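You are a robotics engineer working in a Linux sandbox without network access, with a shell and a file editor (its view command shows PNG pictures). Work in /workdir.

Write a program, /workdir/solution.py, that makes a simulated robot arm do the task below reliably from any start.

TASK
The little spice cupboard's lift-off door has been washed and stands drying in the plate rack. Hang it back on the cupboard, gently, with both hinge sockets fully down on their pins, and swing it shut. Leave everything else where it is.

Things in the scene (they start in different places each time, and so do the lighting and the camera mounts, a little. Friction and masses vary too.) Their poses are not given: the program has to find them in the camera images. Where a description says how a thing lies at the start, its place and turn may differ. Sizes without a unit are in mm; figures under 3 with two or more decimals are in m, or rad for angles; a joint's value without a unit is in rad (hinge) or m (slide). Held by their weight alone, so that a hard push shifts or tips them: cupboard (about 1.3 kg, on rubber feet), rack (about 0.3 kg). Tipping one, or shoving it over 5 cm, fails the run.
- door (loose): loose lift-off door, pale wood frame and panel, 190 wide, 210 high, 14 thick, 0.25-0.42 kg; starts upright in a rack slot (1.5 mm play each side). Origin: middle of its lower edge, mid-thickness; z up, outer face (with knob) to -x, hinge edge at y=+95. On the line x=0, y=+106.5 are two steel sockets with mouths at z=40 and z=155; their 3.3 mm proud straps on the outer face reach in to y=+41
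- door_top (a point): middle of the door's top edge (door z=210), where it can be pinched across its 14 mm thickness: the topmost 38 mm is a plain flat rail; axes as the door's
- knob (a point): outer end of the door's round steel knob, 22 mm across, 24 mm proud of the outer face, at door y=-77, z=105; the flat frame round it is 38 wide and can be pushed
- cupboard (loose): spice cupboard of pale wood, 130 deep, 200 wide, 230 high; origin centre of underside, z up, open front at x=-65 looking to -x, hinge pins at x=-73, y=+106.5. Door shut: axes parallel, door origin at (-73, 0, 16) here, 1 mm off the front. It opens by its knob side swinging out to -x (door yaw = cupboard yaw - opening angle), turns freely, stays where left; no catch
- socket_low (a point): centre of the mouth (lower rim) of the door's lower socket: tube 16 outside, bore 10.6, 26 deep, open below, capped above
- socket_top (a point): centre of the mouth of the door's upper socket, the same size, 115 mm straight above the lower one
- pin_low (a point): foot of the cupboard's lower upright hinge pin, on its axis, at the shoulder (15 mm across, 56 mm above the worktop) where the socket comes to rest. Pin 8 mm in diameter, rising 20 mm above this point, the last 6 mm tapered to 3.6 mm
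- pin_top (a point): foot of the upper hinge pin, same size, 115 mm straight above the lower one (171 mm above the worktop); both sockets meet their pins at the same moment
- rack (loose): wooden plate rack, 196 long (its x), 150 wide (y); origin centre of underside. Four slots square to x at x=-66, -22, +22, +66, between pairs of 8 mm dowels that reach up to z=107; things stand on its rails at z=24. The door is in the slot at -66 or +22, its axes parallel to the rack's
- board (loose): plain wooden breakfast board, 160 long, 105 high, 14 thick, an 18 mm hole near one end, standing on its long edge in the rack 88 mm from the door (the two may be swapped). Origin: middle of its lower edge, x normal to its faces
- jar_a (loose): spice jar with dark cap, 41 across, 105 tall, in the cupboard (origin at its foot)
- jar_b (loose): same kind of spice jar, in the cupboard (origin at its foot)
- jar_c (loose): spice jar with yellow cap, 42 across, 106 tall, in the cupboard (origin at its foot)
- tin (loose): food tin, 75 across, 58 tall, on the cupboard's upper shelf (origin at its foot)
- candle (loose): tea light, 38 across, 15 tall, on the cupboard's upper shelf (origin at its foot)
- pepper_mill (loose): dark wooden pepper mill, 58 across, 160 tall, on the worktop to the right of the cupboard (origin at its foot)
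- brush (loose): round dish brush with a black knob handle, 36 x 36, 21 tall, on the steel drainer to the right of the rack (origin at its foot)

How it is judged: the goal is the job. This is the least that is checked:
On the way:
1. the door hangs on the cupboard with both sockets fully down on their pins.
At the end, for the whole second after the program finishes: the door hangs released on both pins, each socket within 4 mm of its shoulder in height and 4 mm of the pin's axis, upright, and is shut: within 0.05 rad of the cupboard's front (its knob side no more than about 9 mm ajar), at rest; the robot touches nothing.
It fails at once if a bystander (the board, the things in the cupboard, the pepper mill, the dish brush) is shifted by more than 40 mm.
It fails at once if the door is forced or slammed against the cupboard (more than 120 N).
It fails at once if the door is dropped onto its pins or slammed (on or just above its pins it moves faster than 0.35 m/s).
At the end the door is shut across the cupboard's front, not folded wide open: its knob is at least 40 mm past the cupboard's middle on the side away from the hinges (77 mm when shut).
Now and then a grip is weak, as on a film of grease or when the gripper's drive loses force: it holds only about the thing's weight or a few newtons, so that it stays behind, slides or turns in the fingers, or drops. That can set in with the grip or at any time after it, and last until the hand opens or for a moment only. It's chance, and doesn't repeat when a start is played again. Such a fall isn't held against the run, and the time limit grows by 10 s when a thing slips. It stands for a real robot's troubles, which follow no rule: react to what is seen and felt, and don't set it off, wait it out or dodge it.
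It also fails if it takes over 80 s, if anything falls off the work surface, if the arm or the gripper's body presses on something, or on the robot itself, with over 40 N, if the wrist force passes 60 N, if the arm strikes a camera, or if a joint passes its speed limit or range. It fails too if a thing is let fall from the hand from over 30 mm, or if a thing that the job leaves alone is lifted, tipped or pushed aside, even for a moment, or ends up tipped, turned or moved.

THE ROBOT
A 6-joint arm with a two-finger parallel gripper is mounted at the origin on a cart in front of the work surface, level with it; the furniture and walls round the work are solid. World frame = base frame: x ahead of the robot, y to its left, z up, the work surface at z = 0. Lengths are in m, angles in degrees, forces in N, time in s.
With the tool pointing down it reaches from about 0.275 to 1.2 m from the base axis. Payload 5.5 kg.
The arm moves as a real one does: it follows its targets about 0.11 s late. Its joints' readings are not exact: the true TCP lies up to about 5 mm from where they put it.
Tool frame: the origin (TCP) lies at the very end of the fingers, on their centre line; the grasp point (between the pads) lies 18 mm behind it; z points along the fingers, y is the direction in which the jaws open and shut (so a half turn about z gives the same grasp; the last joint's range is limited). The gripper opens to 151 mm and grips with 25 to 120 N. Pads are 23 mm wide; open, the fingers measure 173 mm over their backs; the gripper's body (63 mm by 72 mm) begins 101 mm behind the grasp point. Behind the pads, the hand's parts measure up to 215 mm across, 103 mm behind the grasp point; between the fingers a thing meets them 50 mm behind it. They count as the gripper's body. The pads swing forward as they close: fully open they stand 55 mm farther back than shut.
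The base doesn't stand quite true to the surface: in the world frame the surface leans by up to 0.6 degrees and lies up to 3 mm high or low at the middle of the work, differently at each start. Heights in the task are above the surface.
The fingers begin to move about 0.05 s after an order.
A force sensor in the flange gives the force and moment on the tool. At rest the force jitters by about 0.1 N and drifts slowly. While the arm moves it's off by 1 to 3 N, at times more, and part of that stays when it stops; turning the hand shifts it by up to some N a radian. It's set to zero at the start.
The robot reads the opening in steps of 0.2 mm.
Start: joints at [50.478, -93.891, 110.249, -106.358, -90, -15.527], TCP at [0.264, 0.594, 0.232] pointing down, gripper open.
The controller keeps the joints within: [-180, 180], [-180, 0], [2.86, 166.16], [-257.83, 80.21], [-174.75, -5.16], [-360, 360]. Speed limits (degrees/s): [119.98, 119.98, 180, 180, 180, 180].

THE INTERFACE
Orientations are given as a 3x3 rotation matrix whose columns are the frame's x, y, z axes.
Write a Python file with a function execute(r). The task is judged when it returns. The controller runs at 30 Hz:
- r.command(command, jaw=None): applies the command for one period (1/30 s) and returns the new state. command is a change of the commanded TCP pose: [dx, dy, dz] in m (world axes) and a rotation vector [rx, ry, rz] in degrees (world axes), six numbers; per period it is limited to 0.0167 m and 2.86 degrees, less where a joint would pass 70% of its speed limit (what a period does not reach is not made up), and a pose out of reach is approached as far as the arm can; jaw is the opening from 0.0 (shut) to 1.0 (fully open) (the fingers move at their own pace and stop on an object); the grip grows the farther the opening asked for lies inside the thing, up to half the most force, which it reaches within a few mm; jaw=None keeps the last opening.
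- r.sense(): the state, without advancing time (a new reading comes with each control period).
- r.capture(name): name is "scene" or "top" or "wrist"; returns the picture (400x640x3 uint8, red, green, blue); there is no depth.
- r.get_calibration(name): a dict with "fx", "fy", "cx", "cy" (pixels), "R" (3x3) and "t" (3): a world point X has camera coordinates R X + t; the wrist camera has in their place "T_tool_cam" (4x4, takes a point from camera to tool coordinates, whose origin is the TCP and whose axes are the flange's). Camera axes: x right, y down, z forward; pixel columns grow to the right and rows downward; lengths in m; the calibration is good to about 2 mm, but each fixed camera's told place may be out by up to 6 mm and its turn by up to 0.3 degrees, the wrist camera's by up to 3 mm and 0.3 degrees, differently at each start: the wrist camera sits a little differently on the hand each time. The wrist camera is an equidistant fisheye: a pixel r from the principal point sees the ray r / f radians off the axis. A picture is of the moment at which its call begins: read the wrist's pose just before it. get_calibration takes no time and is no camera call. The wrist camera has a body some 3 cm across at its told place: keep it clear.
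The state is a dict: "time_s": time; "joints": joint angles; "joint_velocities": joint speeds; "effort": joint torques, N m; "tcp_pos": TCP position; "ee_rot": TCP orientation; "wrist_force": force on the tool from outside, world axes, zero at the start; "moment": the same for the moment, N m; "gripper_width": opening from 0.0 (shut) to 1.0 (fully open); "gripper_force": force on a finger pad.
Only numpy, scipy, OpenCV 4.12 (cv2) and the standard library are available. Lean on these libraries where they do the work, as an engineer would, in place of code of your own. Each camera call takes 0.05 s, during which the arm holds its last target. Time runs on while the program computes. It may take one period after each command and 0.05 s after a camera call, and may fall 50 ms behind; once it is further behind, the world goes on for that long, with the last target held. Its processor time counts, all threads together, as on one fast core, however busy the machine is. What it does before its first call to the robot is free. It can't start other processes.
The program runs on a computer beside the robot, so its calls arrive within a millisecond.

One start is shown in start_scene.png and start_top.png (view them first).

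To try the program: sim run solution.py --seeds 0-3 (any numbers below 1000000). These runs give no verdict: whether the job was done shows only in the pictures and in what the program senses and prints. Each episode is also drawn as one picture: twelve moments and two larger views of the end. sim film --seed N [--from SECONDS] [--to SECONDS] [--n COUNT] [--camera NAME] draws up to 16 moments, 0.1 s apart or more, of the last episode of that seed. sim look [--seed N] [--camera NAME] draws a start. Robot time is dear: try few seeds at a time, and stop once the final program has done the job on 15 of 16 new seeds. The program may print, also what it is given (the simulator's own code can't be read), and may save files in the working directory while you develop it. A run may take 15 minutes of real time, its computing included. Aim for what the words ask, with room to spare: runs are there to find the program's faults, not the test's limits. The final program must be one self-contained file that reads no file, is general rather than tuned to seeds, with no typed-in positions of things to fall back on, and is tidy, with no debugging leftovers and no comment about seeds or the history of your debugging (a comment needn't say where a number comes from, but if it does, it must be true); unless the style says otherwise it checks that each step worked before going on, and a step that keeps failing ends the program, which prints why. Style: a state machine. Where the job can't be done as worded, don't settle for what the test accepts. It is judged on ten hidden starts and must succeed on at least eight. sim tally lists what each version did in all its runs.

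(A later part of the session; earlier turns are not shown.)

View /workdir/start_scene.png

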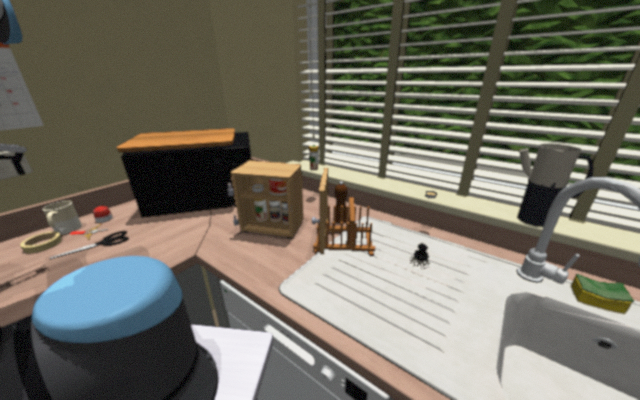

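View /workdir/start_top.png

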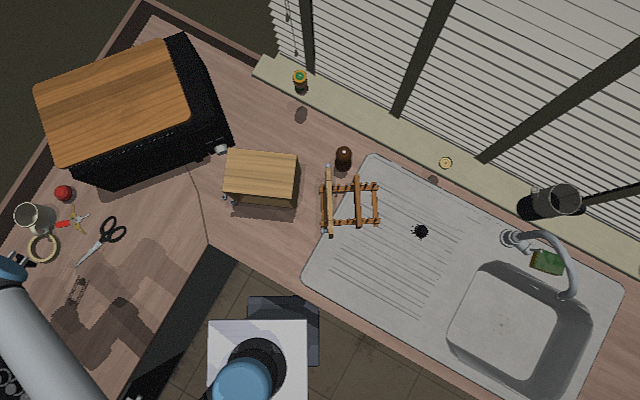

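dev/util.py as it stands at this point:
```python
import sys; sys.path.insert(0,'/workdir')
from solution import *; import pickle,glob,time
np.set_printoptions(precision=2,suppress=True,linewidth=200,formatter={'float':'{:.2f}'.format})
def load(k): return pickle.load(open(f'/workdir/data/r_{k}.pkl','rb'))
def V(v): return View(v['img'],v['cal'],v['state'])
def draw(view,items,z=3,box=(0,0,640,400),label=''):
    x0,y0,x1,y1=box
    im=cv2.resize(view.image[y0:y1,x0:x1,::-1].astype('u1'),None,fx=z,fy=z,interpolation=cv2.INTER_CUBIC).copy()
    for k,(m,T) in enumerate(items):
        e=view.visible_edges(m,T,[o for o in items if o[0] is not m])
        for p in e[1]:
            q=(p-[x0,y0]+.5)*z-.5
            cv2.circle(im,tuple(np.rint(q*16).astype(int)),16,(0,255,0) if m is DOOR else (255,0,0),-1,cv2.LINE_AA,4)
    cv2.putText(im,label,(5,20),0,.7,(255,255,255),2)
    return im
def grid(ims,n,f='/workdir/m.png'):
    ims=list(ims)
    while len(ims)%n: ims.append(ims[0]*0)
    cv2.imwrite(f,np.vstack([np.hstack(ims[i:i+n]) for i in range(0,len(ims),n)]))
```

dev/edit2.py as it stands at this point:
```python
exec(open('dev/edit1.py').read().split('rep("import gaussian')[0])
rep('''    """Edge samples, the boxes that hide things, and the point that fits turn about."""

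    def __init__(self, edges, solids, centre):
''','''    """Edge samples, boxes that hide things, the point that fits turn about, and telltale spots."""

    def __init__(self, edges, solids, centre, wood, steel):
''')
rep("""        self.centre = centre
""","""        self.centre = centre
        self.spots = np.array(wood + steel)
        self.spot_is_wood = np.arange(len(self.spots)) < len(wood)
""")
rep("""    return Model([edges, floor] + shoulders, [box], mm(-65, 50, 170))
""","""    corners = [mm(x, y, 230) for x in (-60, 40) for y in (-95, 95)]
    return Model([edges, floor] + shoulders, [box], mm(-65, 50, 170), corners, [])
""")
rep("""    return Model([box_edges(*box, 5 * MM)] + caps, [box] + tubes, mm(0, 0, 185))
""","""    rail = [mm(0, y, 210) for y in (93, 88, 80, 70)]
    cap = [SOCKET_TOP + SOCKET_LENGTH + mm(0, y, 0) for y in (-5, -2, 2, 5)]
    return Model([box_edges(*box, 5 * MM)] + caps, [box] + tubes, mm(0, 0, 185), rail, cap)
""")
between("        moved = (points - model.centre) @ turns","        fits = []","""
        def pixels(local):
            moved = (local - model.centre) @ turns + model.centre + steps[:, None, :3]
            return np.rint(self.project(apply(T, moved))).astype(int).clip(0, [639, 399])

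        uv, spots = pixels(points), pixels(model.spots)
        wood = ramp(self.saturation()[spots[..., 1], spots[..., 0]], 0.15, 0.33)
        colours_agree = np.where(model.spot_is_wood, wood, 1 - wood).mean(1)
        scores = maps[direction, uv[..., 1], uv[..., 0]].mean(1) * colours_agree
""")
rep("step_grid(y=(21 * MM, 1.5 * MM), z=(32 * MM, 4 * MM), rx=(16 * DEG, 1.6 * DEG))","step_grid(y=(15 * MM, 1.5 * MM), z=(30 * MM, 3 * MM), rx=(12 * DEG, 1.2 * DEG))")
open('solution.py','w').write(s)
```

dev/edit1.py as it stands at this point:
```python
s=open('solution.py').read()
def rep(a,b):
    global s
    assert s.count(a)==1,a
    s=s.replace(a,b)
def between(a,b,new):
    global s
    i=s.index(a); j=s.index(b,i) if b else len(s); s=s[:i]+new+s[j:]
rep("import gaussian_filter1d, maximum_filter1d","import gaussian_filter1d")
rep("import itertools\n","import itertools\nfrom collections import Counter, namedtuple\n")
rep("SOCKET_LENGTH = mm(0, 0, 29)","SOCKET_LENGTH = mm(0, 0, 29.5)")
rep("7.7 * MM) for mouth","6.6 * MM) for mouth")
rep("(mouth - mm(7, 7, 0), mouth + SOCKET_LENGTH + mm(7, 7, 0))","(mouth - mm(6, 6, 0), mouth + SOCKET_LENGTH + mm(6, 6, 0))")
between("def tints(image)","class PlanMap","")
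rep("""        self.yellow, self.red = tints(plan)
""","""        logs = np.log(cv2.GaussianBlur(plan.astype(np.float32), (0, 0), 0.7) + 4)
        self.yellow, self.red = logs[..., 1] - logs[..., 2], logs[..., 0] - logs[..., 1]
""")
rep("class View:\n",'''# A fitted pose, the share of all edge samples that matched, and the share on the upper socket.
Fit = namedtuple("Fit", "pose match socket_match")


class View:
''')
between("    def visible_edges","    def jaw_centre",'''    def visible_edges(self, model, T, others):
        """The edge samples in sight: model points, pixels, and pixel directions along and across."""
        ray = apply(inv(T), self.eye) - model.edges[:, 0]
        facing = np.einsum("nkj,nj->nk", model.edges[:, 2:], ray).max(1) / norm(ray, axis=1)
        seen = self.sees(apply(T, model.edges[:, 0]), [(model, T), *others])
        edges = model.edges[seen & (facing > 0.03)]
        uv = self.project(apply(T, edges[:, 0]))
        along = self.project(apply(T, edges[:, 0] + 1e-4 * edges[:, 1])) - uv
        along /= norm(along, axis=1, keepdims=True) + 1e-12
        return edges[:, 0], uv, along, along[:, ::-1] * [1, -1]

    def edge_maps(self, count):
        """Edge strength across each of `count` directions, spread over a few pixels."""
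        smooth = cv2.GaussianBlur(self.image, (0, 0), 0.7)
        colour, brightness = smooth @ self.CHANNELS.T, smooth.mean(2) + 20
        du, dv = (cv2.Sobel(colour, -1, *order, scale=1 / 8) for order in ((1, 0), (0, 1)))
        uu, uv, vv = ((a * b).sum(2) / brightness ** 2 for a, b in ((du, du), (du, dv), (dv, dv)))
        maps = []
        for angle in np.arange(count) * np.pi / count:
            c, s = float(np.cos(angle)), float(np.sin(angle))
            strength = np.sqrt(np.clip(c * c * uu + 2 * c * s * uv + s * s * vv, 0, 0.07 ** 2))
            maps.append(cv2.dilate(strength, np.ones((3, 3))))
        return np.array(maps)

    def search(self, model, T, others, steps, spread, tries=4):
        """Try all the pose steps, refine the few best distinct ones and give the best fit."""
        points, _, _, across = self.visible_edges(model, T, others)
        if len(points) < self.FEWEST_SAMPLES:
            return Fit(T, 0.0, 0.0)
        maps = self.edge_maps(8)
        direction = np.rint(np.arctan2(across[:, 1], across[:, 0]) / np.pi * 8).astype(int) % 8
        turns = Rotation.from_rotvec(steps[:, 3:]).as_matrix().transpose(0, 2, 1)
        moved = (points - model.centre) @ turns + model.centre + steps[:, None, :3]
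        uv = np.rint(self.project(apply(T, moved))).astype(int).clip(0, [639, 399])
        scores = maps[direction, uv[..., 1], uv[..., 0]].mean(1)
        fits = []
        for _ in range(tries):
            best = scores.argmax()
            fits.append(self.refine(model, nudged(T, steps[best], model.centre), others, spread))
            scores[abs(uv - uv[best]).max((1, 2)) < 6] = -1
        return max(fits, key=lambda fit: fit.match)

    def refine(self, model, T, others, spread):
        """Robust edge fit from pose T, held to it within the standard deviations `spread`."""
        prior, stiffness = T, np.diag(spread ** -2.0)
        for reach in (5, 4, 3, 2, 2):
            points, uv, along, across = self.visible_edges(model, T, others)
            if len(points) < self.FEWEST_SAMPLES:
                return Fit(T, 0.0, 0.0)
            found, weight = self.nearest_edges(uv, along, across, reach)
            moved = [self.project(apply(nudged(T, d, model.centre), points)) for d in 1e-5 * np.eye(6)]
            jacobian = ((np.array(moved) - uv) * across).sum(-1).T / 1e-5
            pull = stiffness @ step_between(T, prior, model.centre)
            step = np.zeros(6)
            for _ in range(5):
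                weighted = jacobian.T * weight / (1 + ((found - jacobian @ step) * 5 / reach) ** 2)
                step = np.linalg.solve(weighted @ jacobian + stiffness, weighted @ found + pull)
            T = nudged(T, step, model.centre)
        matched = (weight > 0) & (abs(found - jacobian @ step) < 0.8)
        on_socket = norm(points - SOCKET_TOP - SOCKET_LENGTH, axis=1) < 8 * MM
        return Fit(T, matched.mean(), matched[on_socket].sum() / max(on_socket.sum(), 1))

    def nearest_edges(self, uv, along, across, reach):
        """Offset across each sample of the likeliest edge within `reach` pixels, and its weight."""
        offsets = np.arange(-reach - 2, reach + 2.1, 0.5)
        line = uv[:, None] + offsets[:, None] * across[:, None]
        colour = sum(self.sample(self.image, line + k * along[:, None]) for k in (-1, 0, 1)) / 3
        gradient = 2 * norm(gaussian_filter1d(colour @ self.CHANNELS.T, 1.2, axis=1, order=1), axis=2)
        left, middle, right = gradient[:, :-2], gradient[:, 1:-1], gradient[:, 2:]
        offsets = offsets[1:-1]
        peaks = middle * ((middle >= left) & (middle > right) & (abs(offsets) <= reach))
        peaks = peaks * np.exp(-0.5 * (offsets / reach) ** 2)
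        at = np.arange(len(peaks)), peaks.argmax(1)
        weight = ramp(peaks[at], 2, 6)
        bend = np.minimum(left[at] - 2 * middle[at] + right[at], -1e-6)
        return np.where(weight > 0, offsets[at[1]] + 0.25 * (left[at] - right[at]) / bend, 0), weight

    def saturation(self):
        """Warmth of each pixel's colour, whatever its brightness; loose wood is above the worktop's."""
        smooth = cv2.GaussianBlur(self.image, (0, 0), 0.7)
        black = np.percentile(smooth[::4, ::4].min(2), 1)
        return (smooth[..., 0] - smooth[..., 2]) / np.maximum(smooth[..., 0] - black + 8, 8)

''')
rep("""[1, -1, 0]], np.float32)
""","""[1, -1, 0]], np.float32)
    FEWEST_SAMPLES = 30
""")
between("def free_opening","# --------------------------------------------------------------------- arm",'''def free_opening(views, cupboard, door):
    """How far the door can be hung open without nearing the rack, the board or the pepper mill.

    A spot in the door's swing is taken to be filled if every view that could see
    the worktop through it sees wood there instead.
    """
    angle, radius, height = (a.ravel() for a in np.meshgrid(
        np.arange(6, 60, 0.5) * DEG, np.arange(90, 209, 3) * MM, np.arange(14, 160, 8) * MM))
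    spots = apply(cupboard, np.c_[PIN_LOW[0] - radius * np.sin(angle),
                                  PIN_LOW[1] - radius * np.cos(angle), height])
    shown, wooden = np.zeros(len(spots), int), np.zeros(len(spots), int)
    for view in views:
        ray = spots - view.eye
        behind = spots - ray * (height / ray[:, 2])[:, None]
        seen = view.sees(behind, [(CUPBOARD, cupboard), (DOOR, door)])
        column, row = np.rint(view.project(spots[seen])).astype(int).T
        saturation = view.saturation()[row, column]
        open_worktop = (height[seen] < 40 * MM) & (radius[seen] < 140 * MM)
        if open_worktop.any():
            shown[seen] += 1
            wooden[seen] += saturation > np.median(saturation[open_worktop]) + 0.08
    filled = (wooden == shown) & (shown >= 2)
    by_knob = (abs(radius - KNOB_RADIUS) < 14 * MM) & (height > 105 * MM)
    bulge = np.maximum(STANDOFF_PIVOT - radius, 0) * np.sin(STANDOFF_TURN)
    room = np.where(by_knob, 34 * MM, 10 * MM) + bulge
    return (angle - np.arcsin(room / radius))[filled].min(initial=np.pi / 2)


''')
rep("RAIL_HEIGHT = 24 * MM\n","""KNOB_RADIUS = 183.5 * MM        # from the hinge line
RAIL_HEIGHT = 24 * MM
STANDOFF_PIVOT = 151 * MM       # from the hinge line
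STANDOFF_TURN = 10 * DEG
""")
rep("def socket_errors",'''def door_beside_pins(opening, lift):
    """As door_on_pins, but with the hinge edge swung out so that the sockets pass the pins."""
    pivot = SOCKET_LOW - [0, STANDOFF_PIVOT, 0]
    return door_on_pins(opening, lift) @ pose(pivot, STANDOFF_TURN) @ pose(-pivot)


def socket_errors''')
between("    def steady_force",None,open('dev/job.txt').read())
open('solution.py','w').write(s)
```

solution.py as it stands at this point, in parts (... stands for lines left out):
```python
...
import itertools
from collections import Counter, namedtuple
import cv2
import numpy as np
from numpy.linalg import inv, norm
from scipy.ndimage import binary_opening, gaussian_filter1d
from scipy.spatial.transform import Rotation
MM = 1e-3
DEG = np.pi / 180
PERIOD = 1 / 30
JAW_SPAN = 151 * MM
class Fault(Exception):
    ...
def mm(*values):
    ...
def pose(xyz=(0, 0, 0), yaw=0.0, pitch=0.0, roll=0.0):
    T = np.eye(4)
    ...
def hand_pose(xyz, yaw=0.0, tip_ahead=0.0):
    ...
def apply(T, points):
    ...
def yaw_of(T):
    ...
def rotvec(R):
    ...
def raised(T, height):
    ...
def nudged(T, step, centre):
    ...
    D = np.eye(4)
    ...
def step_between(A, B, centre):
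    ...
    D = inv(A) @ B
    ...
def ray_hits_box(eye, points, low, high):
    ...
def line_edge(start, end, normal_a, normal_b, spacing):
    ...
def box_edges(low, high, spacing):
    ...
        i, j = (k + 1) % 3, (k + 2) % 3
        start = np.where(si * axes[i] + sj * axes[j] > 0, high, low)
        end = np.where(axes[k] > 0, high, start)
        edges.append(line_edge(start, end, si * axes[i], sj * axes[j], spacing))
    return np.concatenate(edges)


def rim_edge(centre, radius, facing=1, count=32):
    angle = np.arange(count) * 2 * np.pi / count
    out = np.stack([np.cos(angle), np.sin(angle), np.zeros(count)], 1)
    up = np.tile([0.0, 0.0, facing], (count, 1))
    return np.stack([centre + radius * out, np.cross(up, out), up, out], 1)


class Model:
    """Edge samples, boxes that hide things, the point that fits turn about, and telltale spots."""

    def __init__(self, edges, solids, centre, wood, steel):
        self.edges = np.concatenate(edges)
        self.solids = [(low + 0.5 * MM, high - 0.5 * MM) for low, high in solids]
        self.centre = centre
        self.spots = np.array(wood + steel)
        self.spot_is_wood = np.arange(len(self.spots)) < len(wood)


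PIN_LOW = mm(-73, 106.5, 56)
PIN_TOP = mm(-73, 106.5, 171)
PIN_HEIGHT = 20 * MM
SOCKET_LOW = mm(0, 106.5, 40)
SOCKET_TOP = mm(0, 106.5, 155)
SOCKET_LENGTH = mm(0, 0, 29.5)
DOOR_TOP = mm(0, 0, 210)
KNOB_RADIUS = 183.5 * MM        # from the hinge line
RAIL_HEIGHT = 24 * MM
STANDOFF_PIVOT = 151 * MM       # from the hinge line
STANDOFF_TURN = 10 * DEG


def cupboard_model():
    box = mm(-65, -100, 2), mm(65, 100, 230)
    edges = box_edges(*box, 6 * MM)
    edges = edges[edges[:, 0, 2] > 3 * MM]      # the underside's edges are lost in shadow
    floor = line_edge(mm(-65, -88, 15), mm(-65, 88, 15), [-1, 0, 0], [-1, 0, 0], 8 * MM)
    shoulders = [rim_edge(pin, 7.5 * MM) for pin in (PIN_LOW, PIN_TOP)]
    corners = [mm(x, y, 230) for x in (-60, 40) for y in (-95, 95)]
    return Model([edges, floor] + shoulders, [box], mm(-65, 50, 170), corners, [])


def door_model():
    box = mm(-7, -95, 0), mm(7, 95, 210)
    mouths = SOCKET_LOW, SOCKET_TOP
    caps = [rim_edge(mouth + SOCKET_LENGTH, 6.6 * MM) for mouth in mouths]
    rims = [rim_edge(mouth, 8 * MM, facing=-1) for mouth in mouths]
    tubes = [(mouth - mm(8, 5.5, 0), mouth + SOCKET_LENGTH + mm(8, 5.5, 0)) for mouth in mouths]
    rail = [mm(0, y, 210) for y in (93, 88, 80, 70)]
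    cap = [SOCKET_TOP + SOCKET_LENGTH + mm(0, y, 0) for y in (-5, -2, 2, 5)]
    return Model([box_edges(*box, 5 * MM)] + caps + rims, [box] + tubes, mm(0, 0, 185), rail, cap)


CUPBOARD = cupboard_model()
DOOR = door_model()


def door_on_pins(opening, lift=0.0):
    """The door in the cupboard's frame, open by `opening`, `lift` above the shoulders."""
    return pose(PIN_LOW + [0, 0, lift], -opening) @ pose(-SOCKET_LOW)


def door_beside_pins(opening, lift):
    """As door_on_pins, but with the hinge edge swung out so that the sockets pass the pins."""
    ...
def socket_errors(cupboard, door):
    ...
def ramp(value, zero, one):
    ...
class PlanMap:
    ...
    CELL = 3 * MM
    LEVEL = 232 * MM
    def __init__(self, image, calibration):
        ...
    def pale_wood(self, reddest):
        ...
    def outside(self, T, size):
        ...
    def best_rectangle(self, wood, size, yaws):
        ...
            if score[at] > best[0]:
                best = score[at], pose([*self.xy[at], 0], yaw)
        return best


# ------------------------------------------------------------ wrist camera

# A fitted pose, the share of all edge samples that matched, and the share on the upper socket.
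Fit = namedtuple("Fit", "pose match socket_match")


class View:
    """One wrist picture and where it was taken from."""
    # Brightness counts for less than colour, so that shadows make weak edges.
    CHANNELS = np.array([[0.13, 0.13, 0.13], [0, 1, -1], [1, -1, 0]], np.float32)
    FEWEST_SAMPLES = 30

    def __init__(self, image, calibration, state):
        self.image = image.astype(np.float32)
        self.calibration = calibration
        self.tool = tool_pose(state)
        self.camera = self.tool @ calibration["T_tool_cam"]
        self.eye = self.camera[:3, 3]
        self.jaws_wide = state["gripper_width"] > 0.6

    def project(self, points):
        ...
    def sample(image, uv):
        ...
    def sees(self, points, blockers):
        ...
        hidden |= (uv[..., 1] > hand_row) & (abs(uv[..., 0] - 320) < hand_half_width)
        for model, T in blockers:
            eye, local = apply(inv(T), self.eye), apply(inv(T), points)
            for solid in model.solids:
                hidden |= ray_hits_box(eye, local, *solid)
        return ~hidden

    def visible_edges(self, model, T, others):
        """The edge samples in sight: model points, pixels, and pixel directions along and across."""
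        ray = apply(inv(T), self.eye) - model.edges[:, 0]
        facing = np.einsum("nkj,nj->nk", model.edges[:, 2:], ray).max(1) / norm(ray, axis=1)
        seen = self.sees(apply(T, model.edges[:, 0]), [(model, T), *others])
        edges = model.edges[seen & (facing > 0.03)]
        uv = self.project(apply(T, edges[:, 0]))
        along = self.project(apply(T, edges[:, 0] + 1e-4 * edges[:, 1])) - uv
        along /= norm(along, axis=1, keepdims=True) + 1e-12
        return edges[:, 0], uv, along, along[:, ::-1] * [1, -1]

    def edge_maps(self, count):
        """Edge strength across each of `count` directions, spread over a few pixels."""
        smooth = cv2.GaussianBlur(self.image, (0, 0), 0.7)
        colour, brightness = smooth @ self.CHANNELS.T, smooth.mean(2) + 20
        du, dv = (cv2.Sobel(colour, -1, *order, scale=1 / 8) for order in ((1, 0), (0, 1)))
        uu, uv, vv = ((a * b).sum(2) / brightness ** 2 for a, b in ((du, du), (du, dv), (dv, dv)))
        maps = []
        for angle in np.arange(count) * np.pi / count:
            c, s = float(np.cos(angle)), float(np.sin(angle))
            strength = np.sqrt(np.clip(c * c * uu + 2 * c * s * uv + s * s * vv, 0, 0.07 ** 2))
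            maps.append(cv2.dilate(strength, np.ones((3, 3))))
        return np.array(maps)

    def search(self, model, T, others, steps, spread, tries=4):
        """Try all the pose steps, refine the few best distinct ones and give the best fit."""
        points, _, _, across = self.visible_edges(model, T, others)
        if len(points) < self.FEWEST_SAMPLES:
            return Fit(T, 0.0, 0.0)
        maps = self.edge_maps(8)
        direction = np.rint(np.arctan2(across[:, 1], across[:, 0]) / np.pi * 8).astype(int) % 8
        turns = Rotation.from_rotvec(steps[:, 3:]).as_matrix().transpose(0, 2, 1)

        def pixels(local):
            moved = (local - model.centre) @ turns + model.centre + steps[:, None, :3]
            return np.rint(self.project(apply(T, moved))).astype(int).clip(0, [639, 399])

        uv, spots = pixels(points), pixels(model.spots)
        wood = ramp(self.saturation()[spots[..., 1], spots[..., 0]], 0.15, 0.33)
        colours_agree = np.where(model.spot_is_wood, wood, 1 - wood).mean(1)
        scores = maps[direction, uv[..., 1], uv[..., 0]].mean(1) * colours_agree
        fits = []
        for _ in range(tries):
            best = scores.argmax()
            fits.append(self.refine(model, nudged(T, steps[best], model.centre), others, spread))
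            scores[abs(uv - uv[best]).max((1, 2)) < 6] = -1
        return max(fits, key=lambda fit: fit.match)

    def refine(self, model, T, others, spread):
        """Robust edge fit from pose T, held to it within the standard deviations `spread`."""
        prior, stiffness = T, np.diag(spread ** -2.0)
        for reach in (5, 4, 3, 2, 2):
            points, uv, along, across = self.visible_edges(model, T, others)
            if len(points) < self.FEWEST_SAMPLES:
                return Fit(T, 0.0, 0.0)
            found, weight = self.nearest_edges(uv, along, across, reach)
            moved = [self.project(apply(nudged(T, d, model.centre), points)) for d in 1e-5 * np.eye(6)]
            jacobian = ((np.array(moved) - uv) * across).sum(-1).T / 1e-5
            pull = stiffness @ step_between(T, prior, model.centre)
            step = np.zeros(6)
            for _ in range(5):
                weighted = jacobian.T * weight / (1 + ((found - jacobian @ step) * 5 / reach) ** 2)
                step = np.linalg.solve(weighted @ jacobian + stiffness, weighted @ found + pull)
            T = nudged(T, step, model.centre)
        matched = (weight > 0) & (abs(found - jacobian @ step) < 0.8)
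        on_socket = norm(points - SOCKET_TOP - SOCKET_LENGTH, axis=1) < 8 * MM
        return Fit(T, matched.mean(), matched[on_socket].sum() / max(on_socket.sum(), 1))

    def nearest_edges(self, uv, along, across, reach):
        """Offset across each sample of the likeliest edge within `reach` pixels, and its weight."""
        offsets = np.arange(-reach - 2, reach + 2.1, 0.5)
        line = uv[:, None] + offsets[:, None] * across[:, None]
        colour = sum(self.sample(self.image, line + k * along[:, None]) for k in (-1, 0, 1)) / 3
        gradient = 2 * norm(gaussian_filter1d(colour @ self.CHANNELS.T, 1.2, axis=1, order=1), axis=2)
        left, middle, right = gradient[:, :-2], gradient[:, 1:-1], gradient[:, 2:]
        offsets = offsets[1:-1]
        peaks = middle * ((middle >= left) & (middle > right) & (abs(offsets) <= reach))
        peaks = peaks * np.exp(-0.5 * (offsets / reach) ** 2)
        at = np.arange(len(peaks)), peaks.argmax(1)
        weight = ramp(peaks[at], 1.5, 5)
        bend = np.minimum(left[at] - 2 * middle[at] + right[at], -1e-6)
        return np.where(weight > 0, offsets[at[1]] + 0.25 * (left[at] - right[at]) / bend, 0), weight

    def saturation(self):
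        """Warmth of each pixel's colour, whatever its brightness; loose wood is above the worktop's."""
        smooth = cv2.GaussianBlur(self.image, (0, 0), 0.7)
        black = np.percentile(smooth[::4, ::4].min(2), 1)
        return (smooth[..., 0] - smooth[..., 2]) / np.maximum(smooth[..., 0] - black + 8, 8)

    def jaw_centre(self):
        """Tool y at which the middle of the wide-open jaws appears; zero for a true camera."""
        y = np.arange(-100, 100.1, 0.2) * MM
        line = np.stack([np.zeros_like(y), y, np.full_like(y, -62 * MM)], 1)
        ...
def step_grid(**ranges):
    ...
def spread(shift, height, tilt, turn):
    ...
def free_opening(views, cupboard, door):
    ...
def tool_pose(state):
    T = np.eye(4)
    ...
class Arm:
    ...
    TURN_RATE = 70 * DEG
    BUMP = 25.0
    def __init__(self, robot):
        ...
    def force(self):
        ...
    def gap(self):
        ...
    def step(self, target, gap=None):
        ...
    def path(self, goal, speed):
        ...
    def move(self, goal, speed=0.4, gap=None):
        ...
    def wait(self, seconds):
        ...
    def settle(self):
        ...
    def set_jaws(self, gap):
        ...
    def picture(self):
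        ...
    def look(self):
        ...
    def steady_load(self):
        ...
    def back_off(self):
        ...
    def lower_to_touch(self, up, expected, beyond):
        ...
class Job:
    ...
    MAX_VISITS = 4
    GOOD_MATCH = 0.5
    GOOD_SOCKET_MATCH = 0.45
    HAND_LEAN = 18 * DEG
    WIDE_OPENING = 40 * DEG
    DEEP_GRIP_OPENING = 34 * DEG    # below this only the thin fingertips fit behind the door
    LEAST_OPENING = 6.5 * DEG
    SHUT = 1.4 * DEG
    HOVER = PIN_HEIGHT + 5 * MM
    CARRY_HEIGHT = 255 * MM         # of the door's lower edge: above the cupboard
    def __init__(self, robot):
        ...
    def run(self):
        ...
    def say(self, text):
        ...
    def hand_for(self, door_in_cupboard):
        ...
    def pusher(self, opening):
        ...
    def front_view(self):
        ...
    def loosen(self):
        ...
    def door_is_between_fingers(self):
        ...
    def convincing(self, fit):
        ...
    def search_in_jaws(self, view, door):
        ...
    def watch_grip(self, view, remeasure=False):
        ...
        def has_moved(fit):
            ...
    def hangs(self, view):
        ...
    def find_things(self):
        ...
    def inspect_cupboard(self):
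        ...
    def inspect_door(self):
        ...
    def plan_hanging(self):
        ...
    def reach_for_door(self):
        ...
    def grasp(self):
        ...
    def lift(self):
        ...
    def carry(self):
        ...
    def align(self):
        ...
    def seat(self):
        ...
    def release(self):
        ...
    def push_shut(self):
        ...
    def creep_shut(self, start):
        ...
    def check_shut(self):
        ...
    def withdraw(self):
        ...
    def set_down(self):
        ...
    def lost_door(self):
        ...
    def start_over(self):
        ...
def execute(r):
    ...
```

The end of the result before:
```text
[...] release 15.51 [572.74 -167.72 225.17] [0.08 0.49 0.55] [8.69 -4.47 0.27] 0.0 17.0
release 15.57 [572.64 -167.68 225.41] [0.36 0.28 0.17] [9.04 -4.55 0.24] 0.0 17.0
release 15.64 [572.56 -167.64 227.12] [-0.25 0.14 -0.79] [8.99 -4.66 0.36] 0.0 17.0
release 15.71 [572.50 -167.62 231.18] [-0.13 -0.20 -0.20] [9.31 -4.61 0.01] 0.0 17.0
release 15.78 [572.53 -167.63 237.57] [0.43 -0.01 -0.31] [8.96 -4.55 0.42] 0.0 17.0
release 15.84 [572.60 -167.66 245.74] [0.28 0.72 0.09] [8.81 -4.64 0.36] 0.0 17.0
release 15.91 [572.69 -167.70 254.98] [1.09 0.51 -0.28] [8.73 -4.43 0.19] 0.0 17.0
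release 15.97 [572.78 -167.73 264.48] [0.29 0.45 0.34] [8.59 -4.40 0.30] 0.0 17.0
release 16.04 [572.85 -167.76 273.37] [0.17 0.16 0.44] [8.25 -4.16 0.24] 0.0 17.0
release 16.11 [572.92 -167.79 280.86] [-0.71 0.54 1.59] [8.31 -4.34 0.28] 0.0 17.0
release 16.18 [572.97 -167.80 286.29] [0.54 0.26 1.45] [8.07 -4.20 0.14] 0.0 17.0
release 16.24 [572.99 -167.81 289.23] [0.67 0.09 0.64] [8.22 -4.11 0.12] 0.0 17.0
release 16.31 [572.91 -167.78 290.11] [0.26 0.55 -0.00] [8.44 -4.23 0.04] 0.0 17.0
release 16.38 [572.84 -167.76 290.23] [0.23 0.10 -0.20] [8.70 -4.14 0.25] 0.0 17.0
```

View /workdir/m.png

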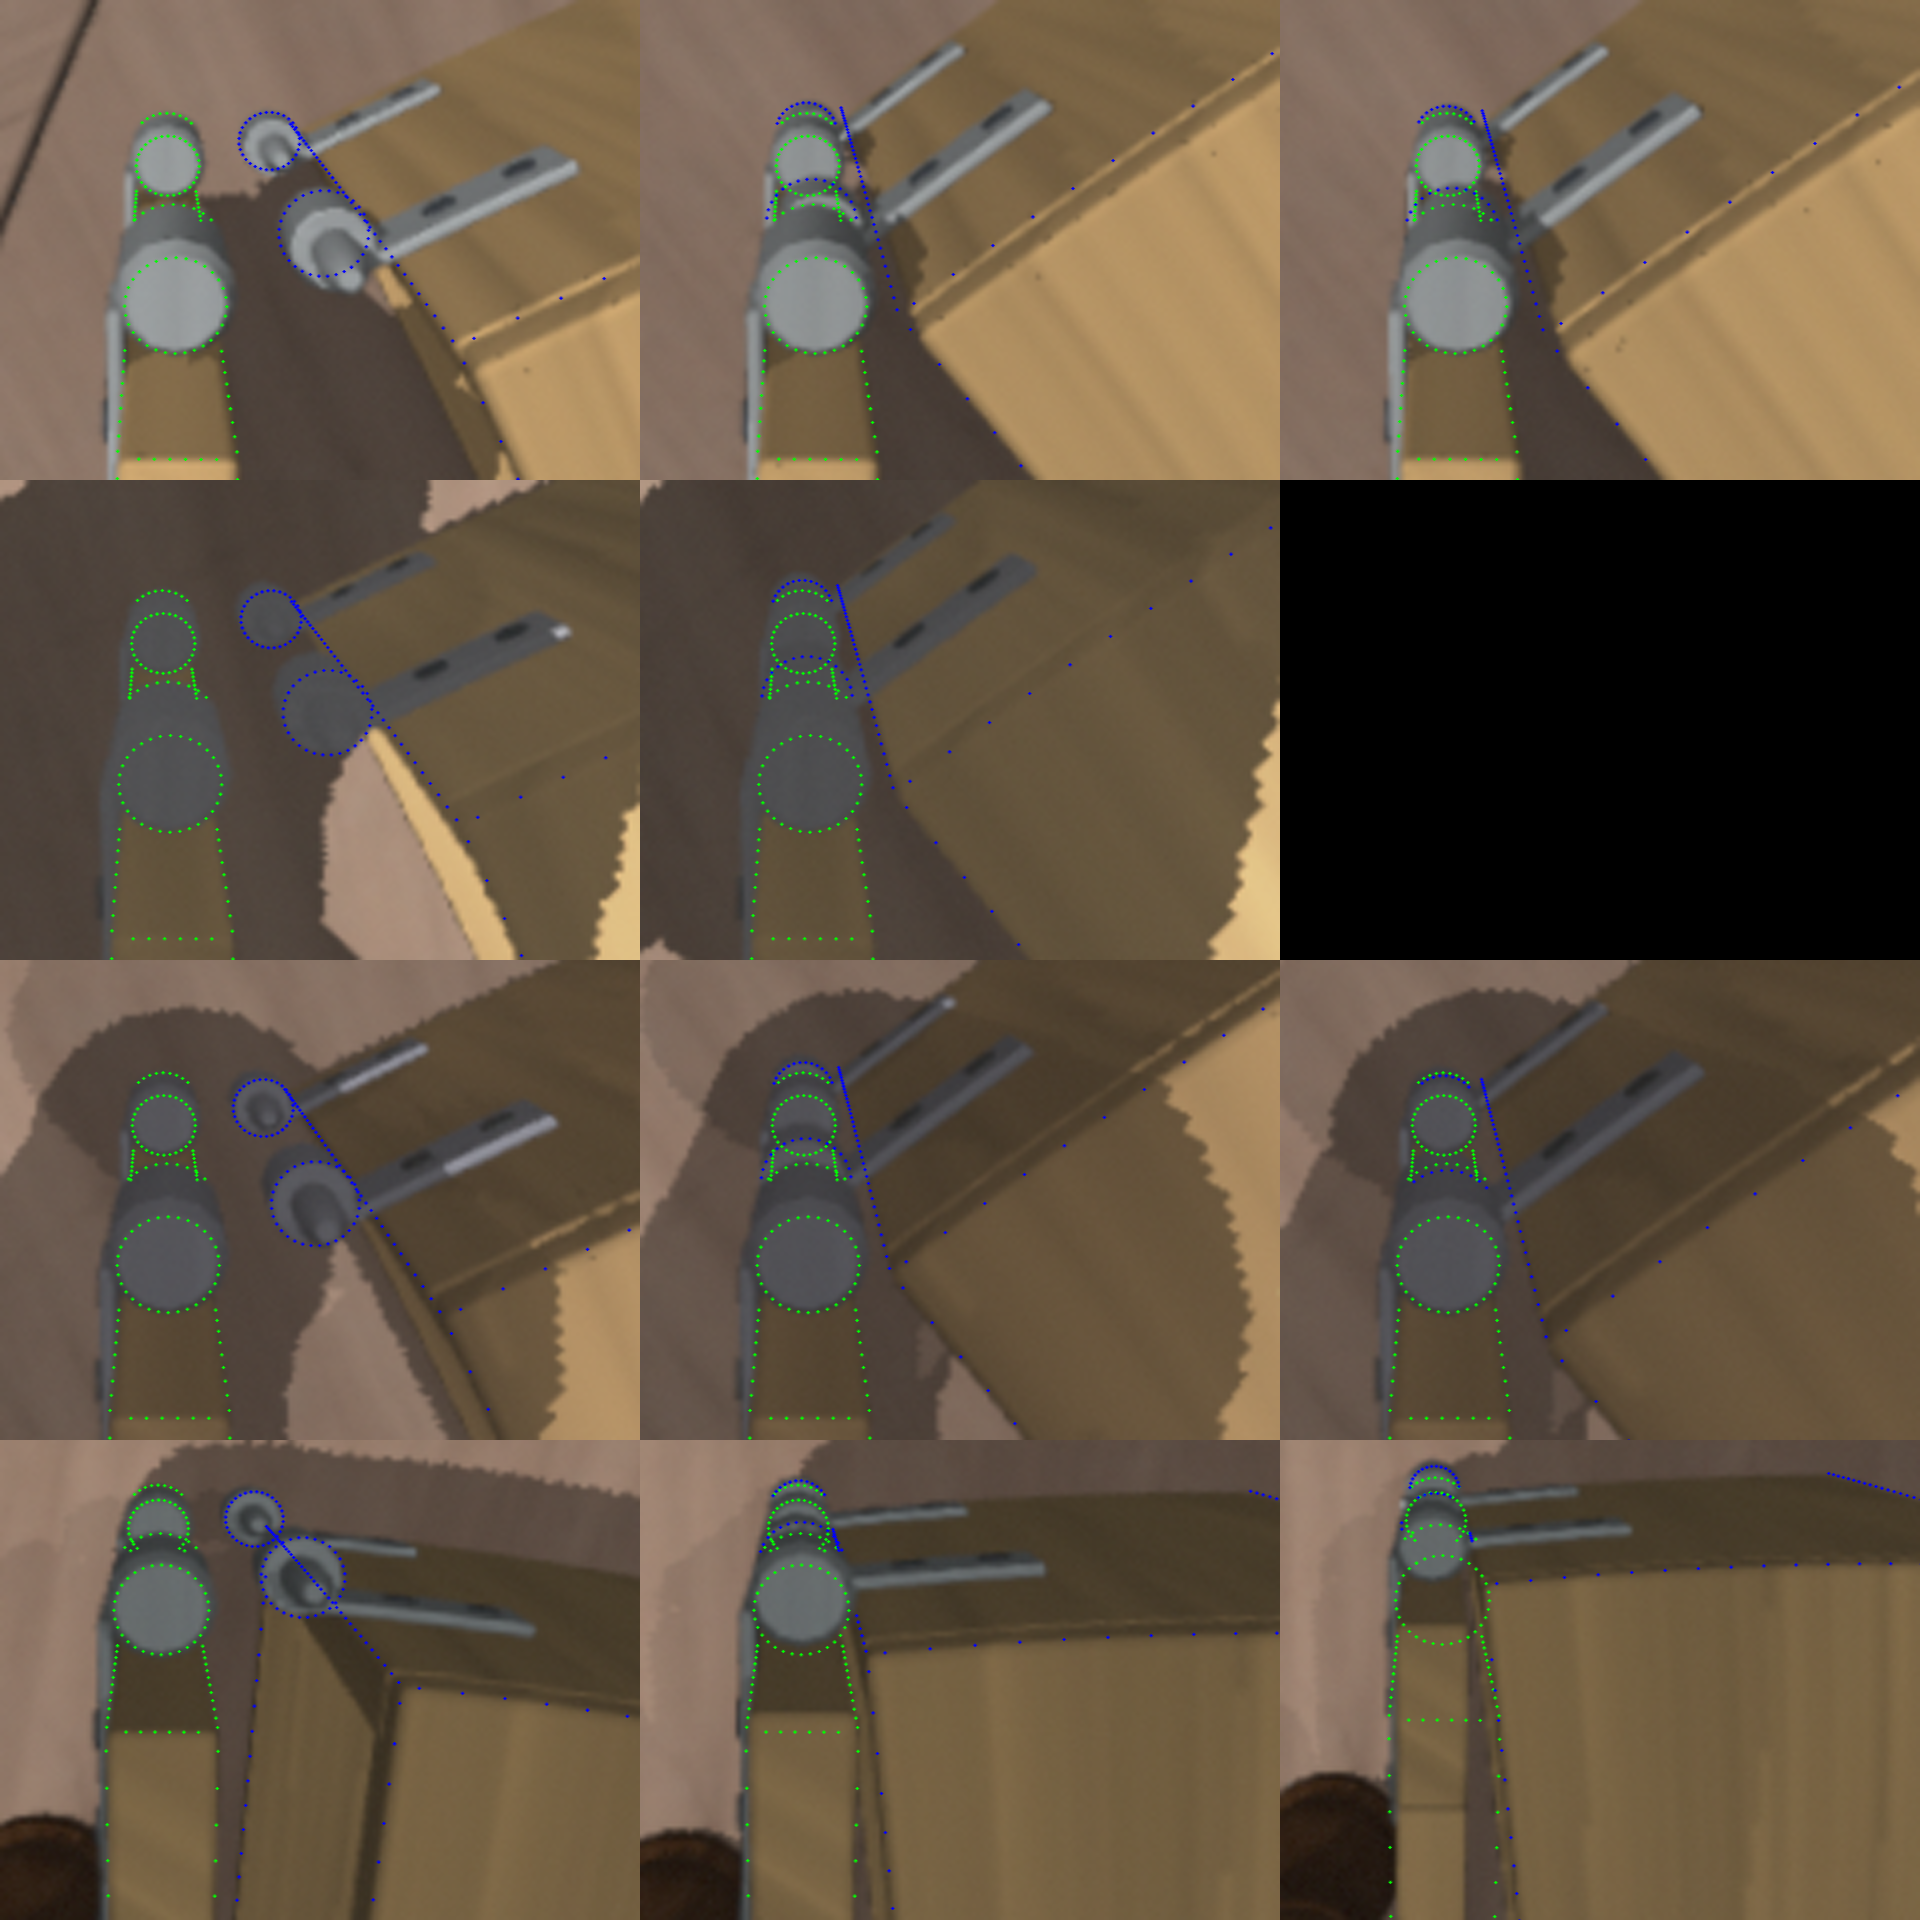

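```bash
cd /workdir; cp solution.py dev/v2.py; cat > dev/edit4.py <<'E'
exec(open('dev/edit1.py').read().split('rep("import gaussian')[0])
between("def rim_edge","class Model",'''def rim_edge(centre, radius, slope_a, slope_b, count=32):
    """A level circle between two faces whose normals rise by the given angles (0 is a wall)."""
    angle = np.arange(count) * 2 * np.pi / count
    out = np.stack([np.cos(angle), np.sin(angle), np.zeros(count)], 1)
    up = np.array([0.0, 0.0, 1.0])
    normals = [out * np.cos(slope * DEG) + up * np.sin(slope * DEG) for slope in (slope_a, slope_b)]
    return np.stack([centre + radius * out, np.cross(up, out), *normals], 1)


''')
between("def cupboard_model","CUPBOARD = cupboard_model()",'''def cupboard_model():
    box = mm(-65, -100, 2), mm(65, 100, 230)
    edges = box_edges(*box, 6 * MM)
    edges = edges[edges[:, 0, 2] > 3 * MM]      # the underside's edges are lost in shadow
    parts = [edges, line_edge(mm(-65, -88, 15), mm(-65, 88, 15), [-1, 0, 0], [0, 0, -1], 8 * MM)]
    solids = [box]
    for pin in PIN_LOW, PIN_TOP:
        parts += [rim_edge(pin, 7.5 * MM, 90, 0), rim_edge(pin - KNUCKLE_LENGTH, 7.5 * MM, 0, -90)]
        solids.append((pin - KNUCKLE_LENGTH - mm(5.5, 5.5, 0), pin + mm(5.5, 5.5, 0)))
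    corners = [mm(x, y, 230) for x in (-60, 0) for y in (-95, 95)]
    return Model(parts, solids, mm(-65, 50, 170), corners, [])


def door_model():
    box = mm(-7, -95, 0), mm(7, 95, 210)
    parts, solids = [box_edges(*box, 5 * MM)], [box]
    for mouth in SOCKET_LOW, SOCKET_TOP:
        chamfer = mouth + SOCKET_LENGTH - mm(0, 0, 2.5)
        parts += [rim_edge(mouth + SOCKET_LENGTH, 6.6 * MM, 90, 40),
                  rim_edge(chamfer, 8 * MM, 40, 0), rim_edge(mouth, 8 * MM, 0, -90)]
        solids.append((mouth - mm(8, 5.5, 0), chamfer + mm(8, 5.5, 0)))
    rail = [mm(0, y, 210) for y in (93, 88, 80, 70)]
    cap = [SOCKET_TOP + SOCKET_LENGTH + mm(0, y, 0) for y in (-5, -2, 2, 5)]
    return Model(parts, solids, mm(0, 0, 185), rail, cap)


''')
rep("PIN_HEIGHT = 20 * MM\n","PIN_HEIGHT = 20 * MM\nKNUCKLE_LENGTH = mm(0, 0, 18)\n")
between("    def visible_edges","    def edge_maps",'''    def visible_edges(self, model, T, others):
        ray = apply(inv(T), self.eye) - model.edges[:, 0]
        facing = np.einsum("nkj,nj->nk", model.edges[:, 2:], ray) / norm(ray, axis=1, keepdims=True)
        seen = self.sees(apply(T, model.edges[:, 0]), [(model, T), *others]) & (facing.max(1) > 0.03)
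        edges = model.edges[seen]
        uv = self.project(apply(T, edges[:, 0]))
        along = self.project(apply(T, edges[:, 0] + 1e-4 * edges[:, 1])) - uv
        along /= norm(along, axis=1, keepdims=True) + 1e-12
        return Samples(edges[:, 0], uv, along, along[:, ::-1] * [1, -1], facing[seen].min(1) < 0.03)

''')
rep("        points, _, _, across = self.visible_edges(model, T, others)\n","        points, _, _, across, _ = self.visible_edges(model, T, others)\n")
between("            points, uv, along, across = self","            pull = ","""            samples = self.visible_edges(model, T, others)
            if samples.outline.sum() < self.FEWEST_SAMPLES:
                return Fit(T, 0.0)
            found, weight = self.nearest_edges(samples, reach)
            moved = [self.project(apply(nudged(T, d, model.centre), samples.points))
                     for d in 1e-5 * np.eye(6)]
            jacobian = ((np.array(moved) - samples.uv) * samples.across).sum(-1).T / 1e-5
""")
between("        matched = (weight","    def saturation",'''        matched = (weight > 0) & (abs(found - jacobian @ step) < 0.8)
        return Fit(T, matched[samples.outline].mean())

    def nearest_edges(self, samples, reach):
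        """Offset across each sample of the likeliest edge within `reach` pixels, and its weight.

        An outline is sought mainly as a change of colour, so that shadows do not
        mislead; a crease within one material as a change of brightness.
        """
        offsets = np.arange(-reach - 3, reach + 3.1, 0.5)
        line = samples.uv[:, None] + offsets[:, None] * samples.across[:, None]
        colour = sum(self.sample(self.image, line + k * samples.along[:, None]) for k in (-1, 0, 1)) / 3
        slope = 2 * gaussian_filter1d(colour, 1.2, axis=1, order=1)
        tint = gaussian_filter1d(colour - self.black + 2, 4, axis=1)
        tint /= norm(tint, axis=2, keepdims=True) + 1e-6
        shading = abs((slope * tint).sum(2))
        colouring = norm(np.cross(slope, tint), axis=2)
        gradient = np.where(samples.outline[:, None], np.hypot(colouring, 0.1 * shading),
                            0.25 * np.maximum(shading - colouring, 0))
        left, middle, right = gradient[:, :-2], gradient[:, 1:-1], gradient[:, 2:]
        offsets = offsets[1:-1]
        peaks = middle * ((middle >= left) & (middle > right) & (abs(offsets) <= reach))
        peaks = peaks * np.exp(-0.5 * (offsets / reach) ** 2)
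        at = np.arange(len(peaks)), peaks.argmax(1)
        weight = ramp(peaks[at], 0.8, 3)
        bend = np.minimum(left[at] - 2 * middle[at] + right[at], -1e-6)
        return np.where(weight > 0, offsets[at[1]] + 0.25 * (left[at] - right[at]) / bend, 0), weight

''')
rep("return Fit(T, 0.0, 0.0)","return Fit(T, 0.0)")
between("# A fitted pose","class View",'''# Edge samples in sight: model points, their pixels, pixel directions along and across
# the edge, and whether each is on the thing's outline or on a crease.
Samples = namedtuple("Samples", "points uv along across outline")
# A fitted pose and the share of its outline that was found in the picture.
Fit = namedtuple("Fit", "pose match")


''')
rep("""        black = np.percentile(smooth[::4, ::4].min(2), 1)
""","")
rep("smooth[..., 0] - black + 8","smooth[..., 0] - self.black + 8")
rep("""        self.calibration = calibration
        self.tool""","""        self.black = float(np.percentile(self.image[::4, ::4].min(2), 1))
        self.calibration = calibration
        self.tool""")
open('solution.py','w').write(s)
E
python3 dev/edit4.py
cat > dev/t20.py <<'E'
from util import *
import solution as S
U=spread(1,1,1,1)
keys=['980626','464396','324384','200676','261429','665856']
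data={k:load(k)['views'] for k in keys}
for L in (12,14,16,18,20,22):
    S.KNUCKLE_LENGTH=mm(0,0,L); M=S.cupboard_model(); o=[]
    for k in keys:
        vs=data[k]; i=[n for n,v in enumerate(vs) if v['tag']=='align'][0]; v=V(vs[i])
        f=v.search(M,vs[i]['cupboard'],[(DOOR,v.tool@vs[i]['held'])],step_grid(x=(6*MM,MM),y=(6*MM,MM),z=(3*MM,3*MM)),spread(4,3,.6,1)); o.append(f.match)
    print(L,np.array(o))
ims=[]
for k in keys:
    vs=data[k]; i=[n for n,v in enumerate(vs) if v['tag']=='align'][0]; v=V(vs[i]); g=[n for n,v in enumerate(vs) if v['tag']=='lift'][0]
    H=inv(vs[i]['grip']); o=[]
    for j in range(g-1,i+3):
        if j<len(vs) and vs[j]['tag']!='release':
            w=V(vs[j]); f=w.refine(DOOR,w.tool@H,[],spread(3,3,2,1)); print(k,vs[j]['tag'],step_between(w.tool@H,f.pose,DOOR.centre)/U,round(f.match,2))
    d=v.refine(DOOR,v.tool@H,[],spread(3,3,2,1)).pose
    f=v.search(CUPBOARD,vs[i]['cupboard'],[(DOOR,d)],step_grid(x=(6*MM,MM),y=(6*MM,MM),z=(3*MM,3*MM)),spread(4,3,.6,1))
    w=V(vs[i+1]); print('   cup',round(f.match,2),step_between(vs[i]['cupboard'],f.pose,CUPBOARD.centre)/U,'as run:',socket_errors(f.pose,w.tool@inv(v.tool)@d).ravel()/MM)
    ims.append(draw(v,[(DOOR,d),(CUPBOARD,f.pose)],z=5,box=(290,0,418,120)))
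grid(ims,3)
E
python3 dev/t20.py
```

View /workdir/m.png

```text
12 [0.81 0.79 0.82 0.79 0.76 0.90]
14 [0.81 0.80 0.82 0.81 0.80 0.93]
16 [0.85 0.85 0.85 0.87 0.84 0.94]
18 [0.87 0.85 0.87 0.88 0.84 0.94]
20 [0.88 0.82 0.86 0.87 0.81 0.95]
22 [0.88 0.79 0.87 0.86 0.80 0.95]
980626 grasp [-0.03 -1.61 -1.81 -0.33 0.05 -0.00] 0.83
980626 lift [-0.01 -1.73 -2.18 -0.21 -0.04 -0.04] 0.92
980626 lift [0.23 -1.71 -2.24 -0.28 0.06 0.16] 0.88
980626 carry [0.32 -1.71 -2.06 -0.25 0.11 0.21] 0.9
980626 align [0.25 -1.56 -1.44 -0.24 0.08 0.14] 0.88
980626 align [0.37 -1.19 -1.23 0.41 0.01 0.20] 0.62
980626 seat [0.21 -1.02 -1.08 1.28 0.22 0.19] 0.69
   cup 0.87 [0.92 -1.71 1.70 -0.03 0.11 0.12] as run: [-2.63 -3.55 21.89 -1.35 -1.74 21.87]
464396 grasp [-0.58 -1.69 -3.19 -0.22 0.10 0.09] 0.83
464396 lift [-0.60 -1.71 -3.45 -0.14 0.02 0.05] 0.83
464396 lift [-0.46 -1.77 -3.59 -0.23 0.05 0.22] 0.91
464396 carry [-0.38 -1.71 -3.14 -0.27 0.06 0.26] 0.88
464396 align [-0.54 -1.64 -2.78 -0.25 0.03 0.17] 0.88
464396 align [-0.40 -1.09 -3.60 1.19 -0.03 0.23] 0.54
464396 seat [-0.72 -0.90 -2.31 1.72 0.11 0.11] 0.68
   cup 0.85 [0.71 -0.87 2.31 -0.09 0.09 0.03] as run: [-3.57 -3.31 20.19 -1.79 -1.83 20.17]
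324384 grasp [-0.11 -0.31 -1.44 -0.02 0.16 -0.14] 0.82
324384 lift [-0.06 -0.33 -1.62 0.04 0.04 -0.10] 0.84
324384 carry [0.05 -0.41 -1.94 0.03 0.02 -0.00] 0.88
324384 carry [0.16 -0.48 -2.81 0.16 0.03 0.10] 0.87
324384 align [0.06 -0.45 -2.52 0.12 0.06 -0.00] 0.87
324384 align [0.10 -0.32 -2.17 0.20 0.05 0.03] 0.77
324384 seat [0.17 -0.02 -1.67 0.57 -0.05 -0.12] 0.76
   cup 0.87 [0.67 -1.60 2.71 0.12 0.01 0.26] as run: [-0.50 2.91 23.63 -0.61 3.72 23.63]
200676 grasp [-0.17 0.54 -0.96 0.15 0.32 -0.14] 0.67
200676 lift [-0.07 0.19 -1.90 0.17 0.20 -0.08] 0.82
200676 carry [0.21 0.34 -1.69 0.18 0.10 0.13] 0.78
200676 carry [0.11 0.19 -1.90 0.16 0.17 0.07] 0.87
200676 align [0.12 0.22 -1.53 0.10 0.16 0.06] 0.89
200676 align [0.24 0.91 -1.72 1.35 0.16 0.14] 0.59
   cup 0.88 [0.91 0.50 0.94 -0.09 0.01 0.09] as run: [-0.21 -0.06 22.77 -0.09 0.02 22.77]
261429 grasp [0.22 -0.18 -2.79 0.13 -0.02 0.29] 0.89
261429 lift [0.18 -0.16 -2.82 0.25 -0.04 0.27] 0.86
261429 carry [-0.01 -0.24 -3.00 0.17 0.01 0.17] 0.9
261429 carry [0.19 -0.17 -2.92 0.25 0.01 0.32] 0.83
261429 align [0.21 -0.15 -2.67 0.17 -0.01 0.31] 0.89
261429 align [0.35 0.37 -2.66 1.23 -0.09 0.39] 0.63
261429 seat [0.14 0.08 -2.09 0.46 0.06 0.28] 0.74
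   cup 0.84 [-1.46 -0.52 0.23 -0.14 0.21 0.07] as run: [-0.06 0.61 23.60 -0.04 0.29 23.60]
665856 grasp [0.22 -0.27 -2.94 0.63 0.33 -0.02] 0.77
665856 lift [0.26 -0.37 -2.59 0.09 0.25 -0.05] 0.88
665856 carry [0.21 -0.35 -2.88 0.39 0.13 -0.06] 0.7
665856 carry [0.25 -0.43 -4.65 0.87 0.16 0.06] 0.68
665856 align [0.24 -0.49 -3.10 -0.14 0.18 0.02] 0.9
665856 align [0.15 0.47 -6.22 -0.41 0.30 -0.11] 0.77
   cup 0.94 [-1.18 -0.12 0.28 -0.17 0.17 -0.07] as run: [-0.59 -0.25 22.95 -0.39 0.05 22.95]
```

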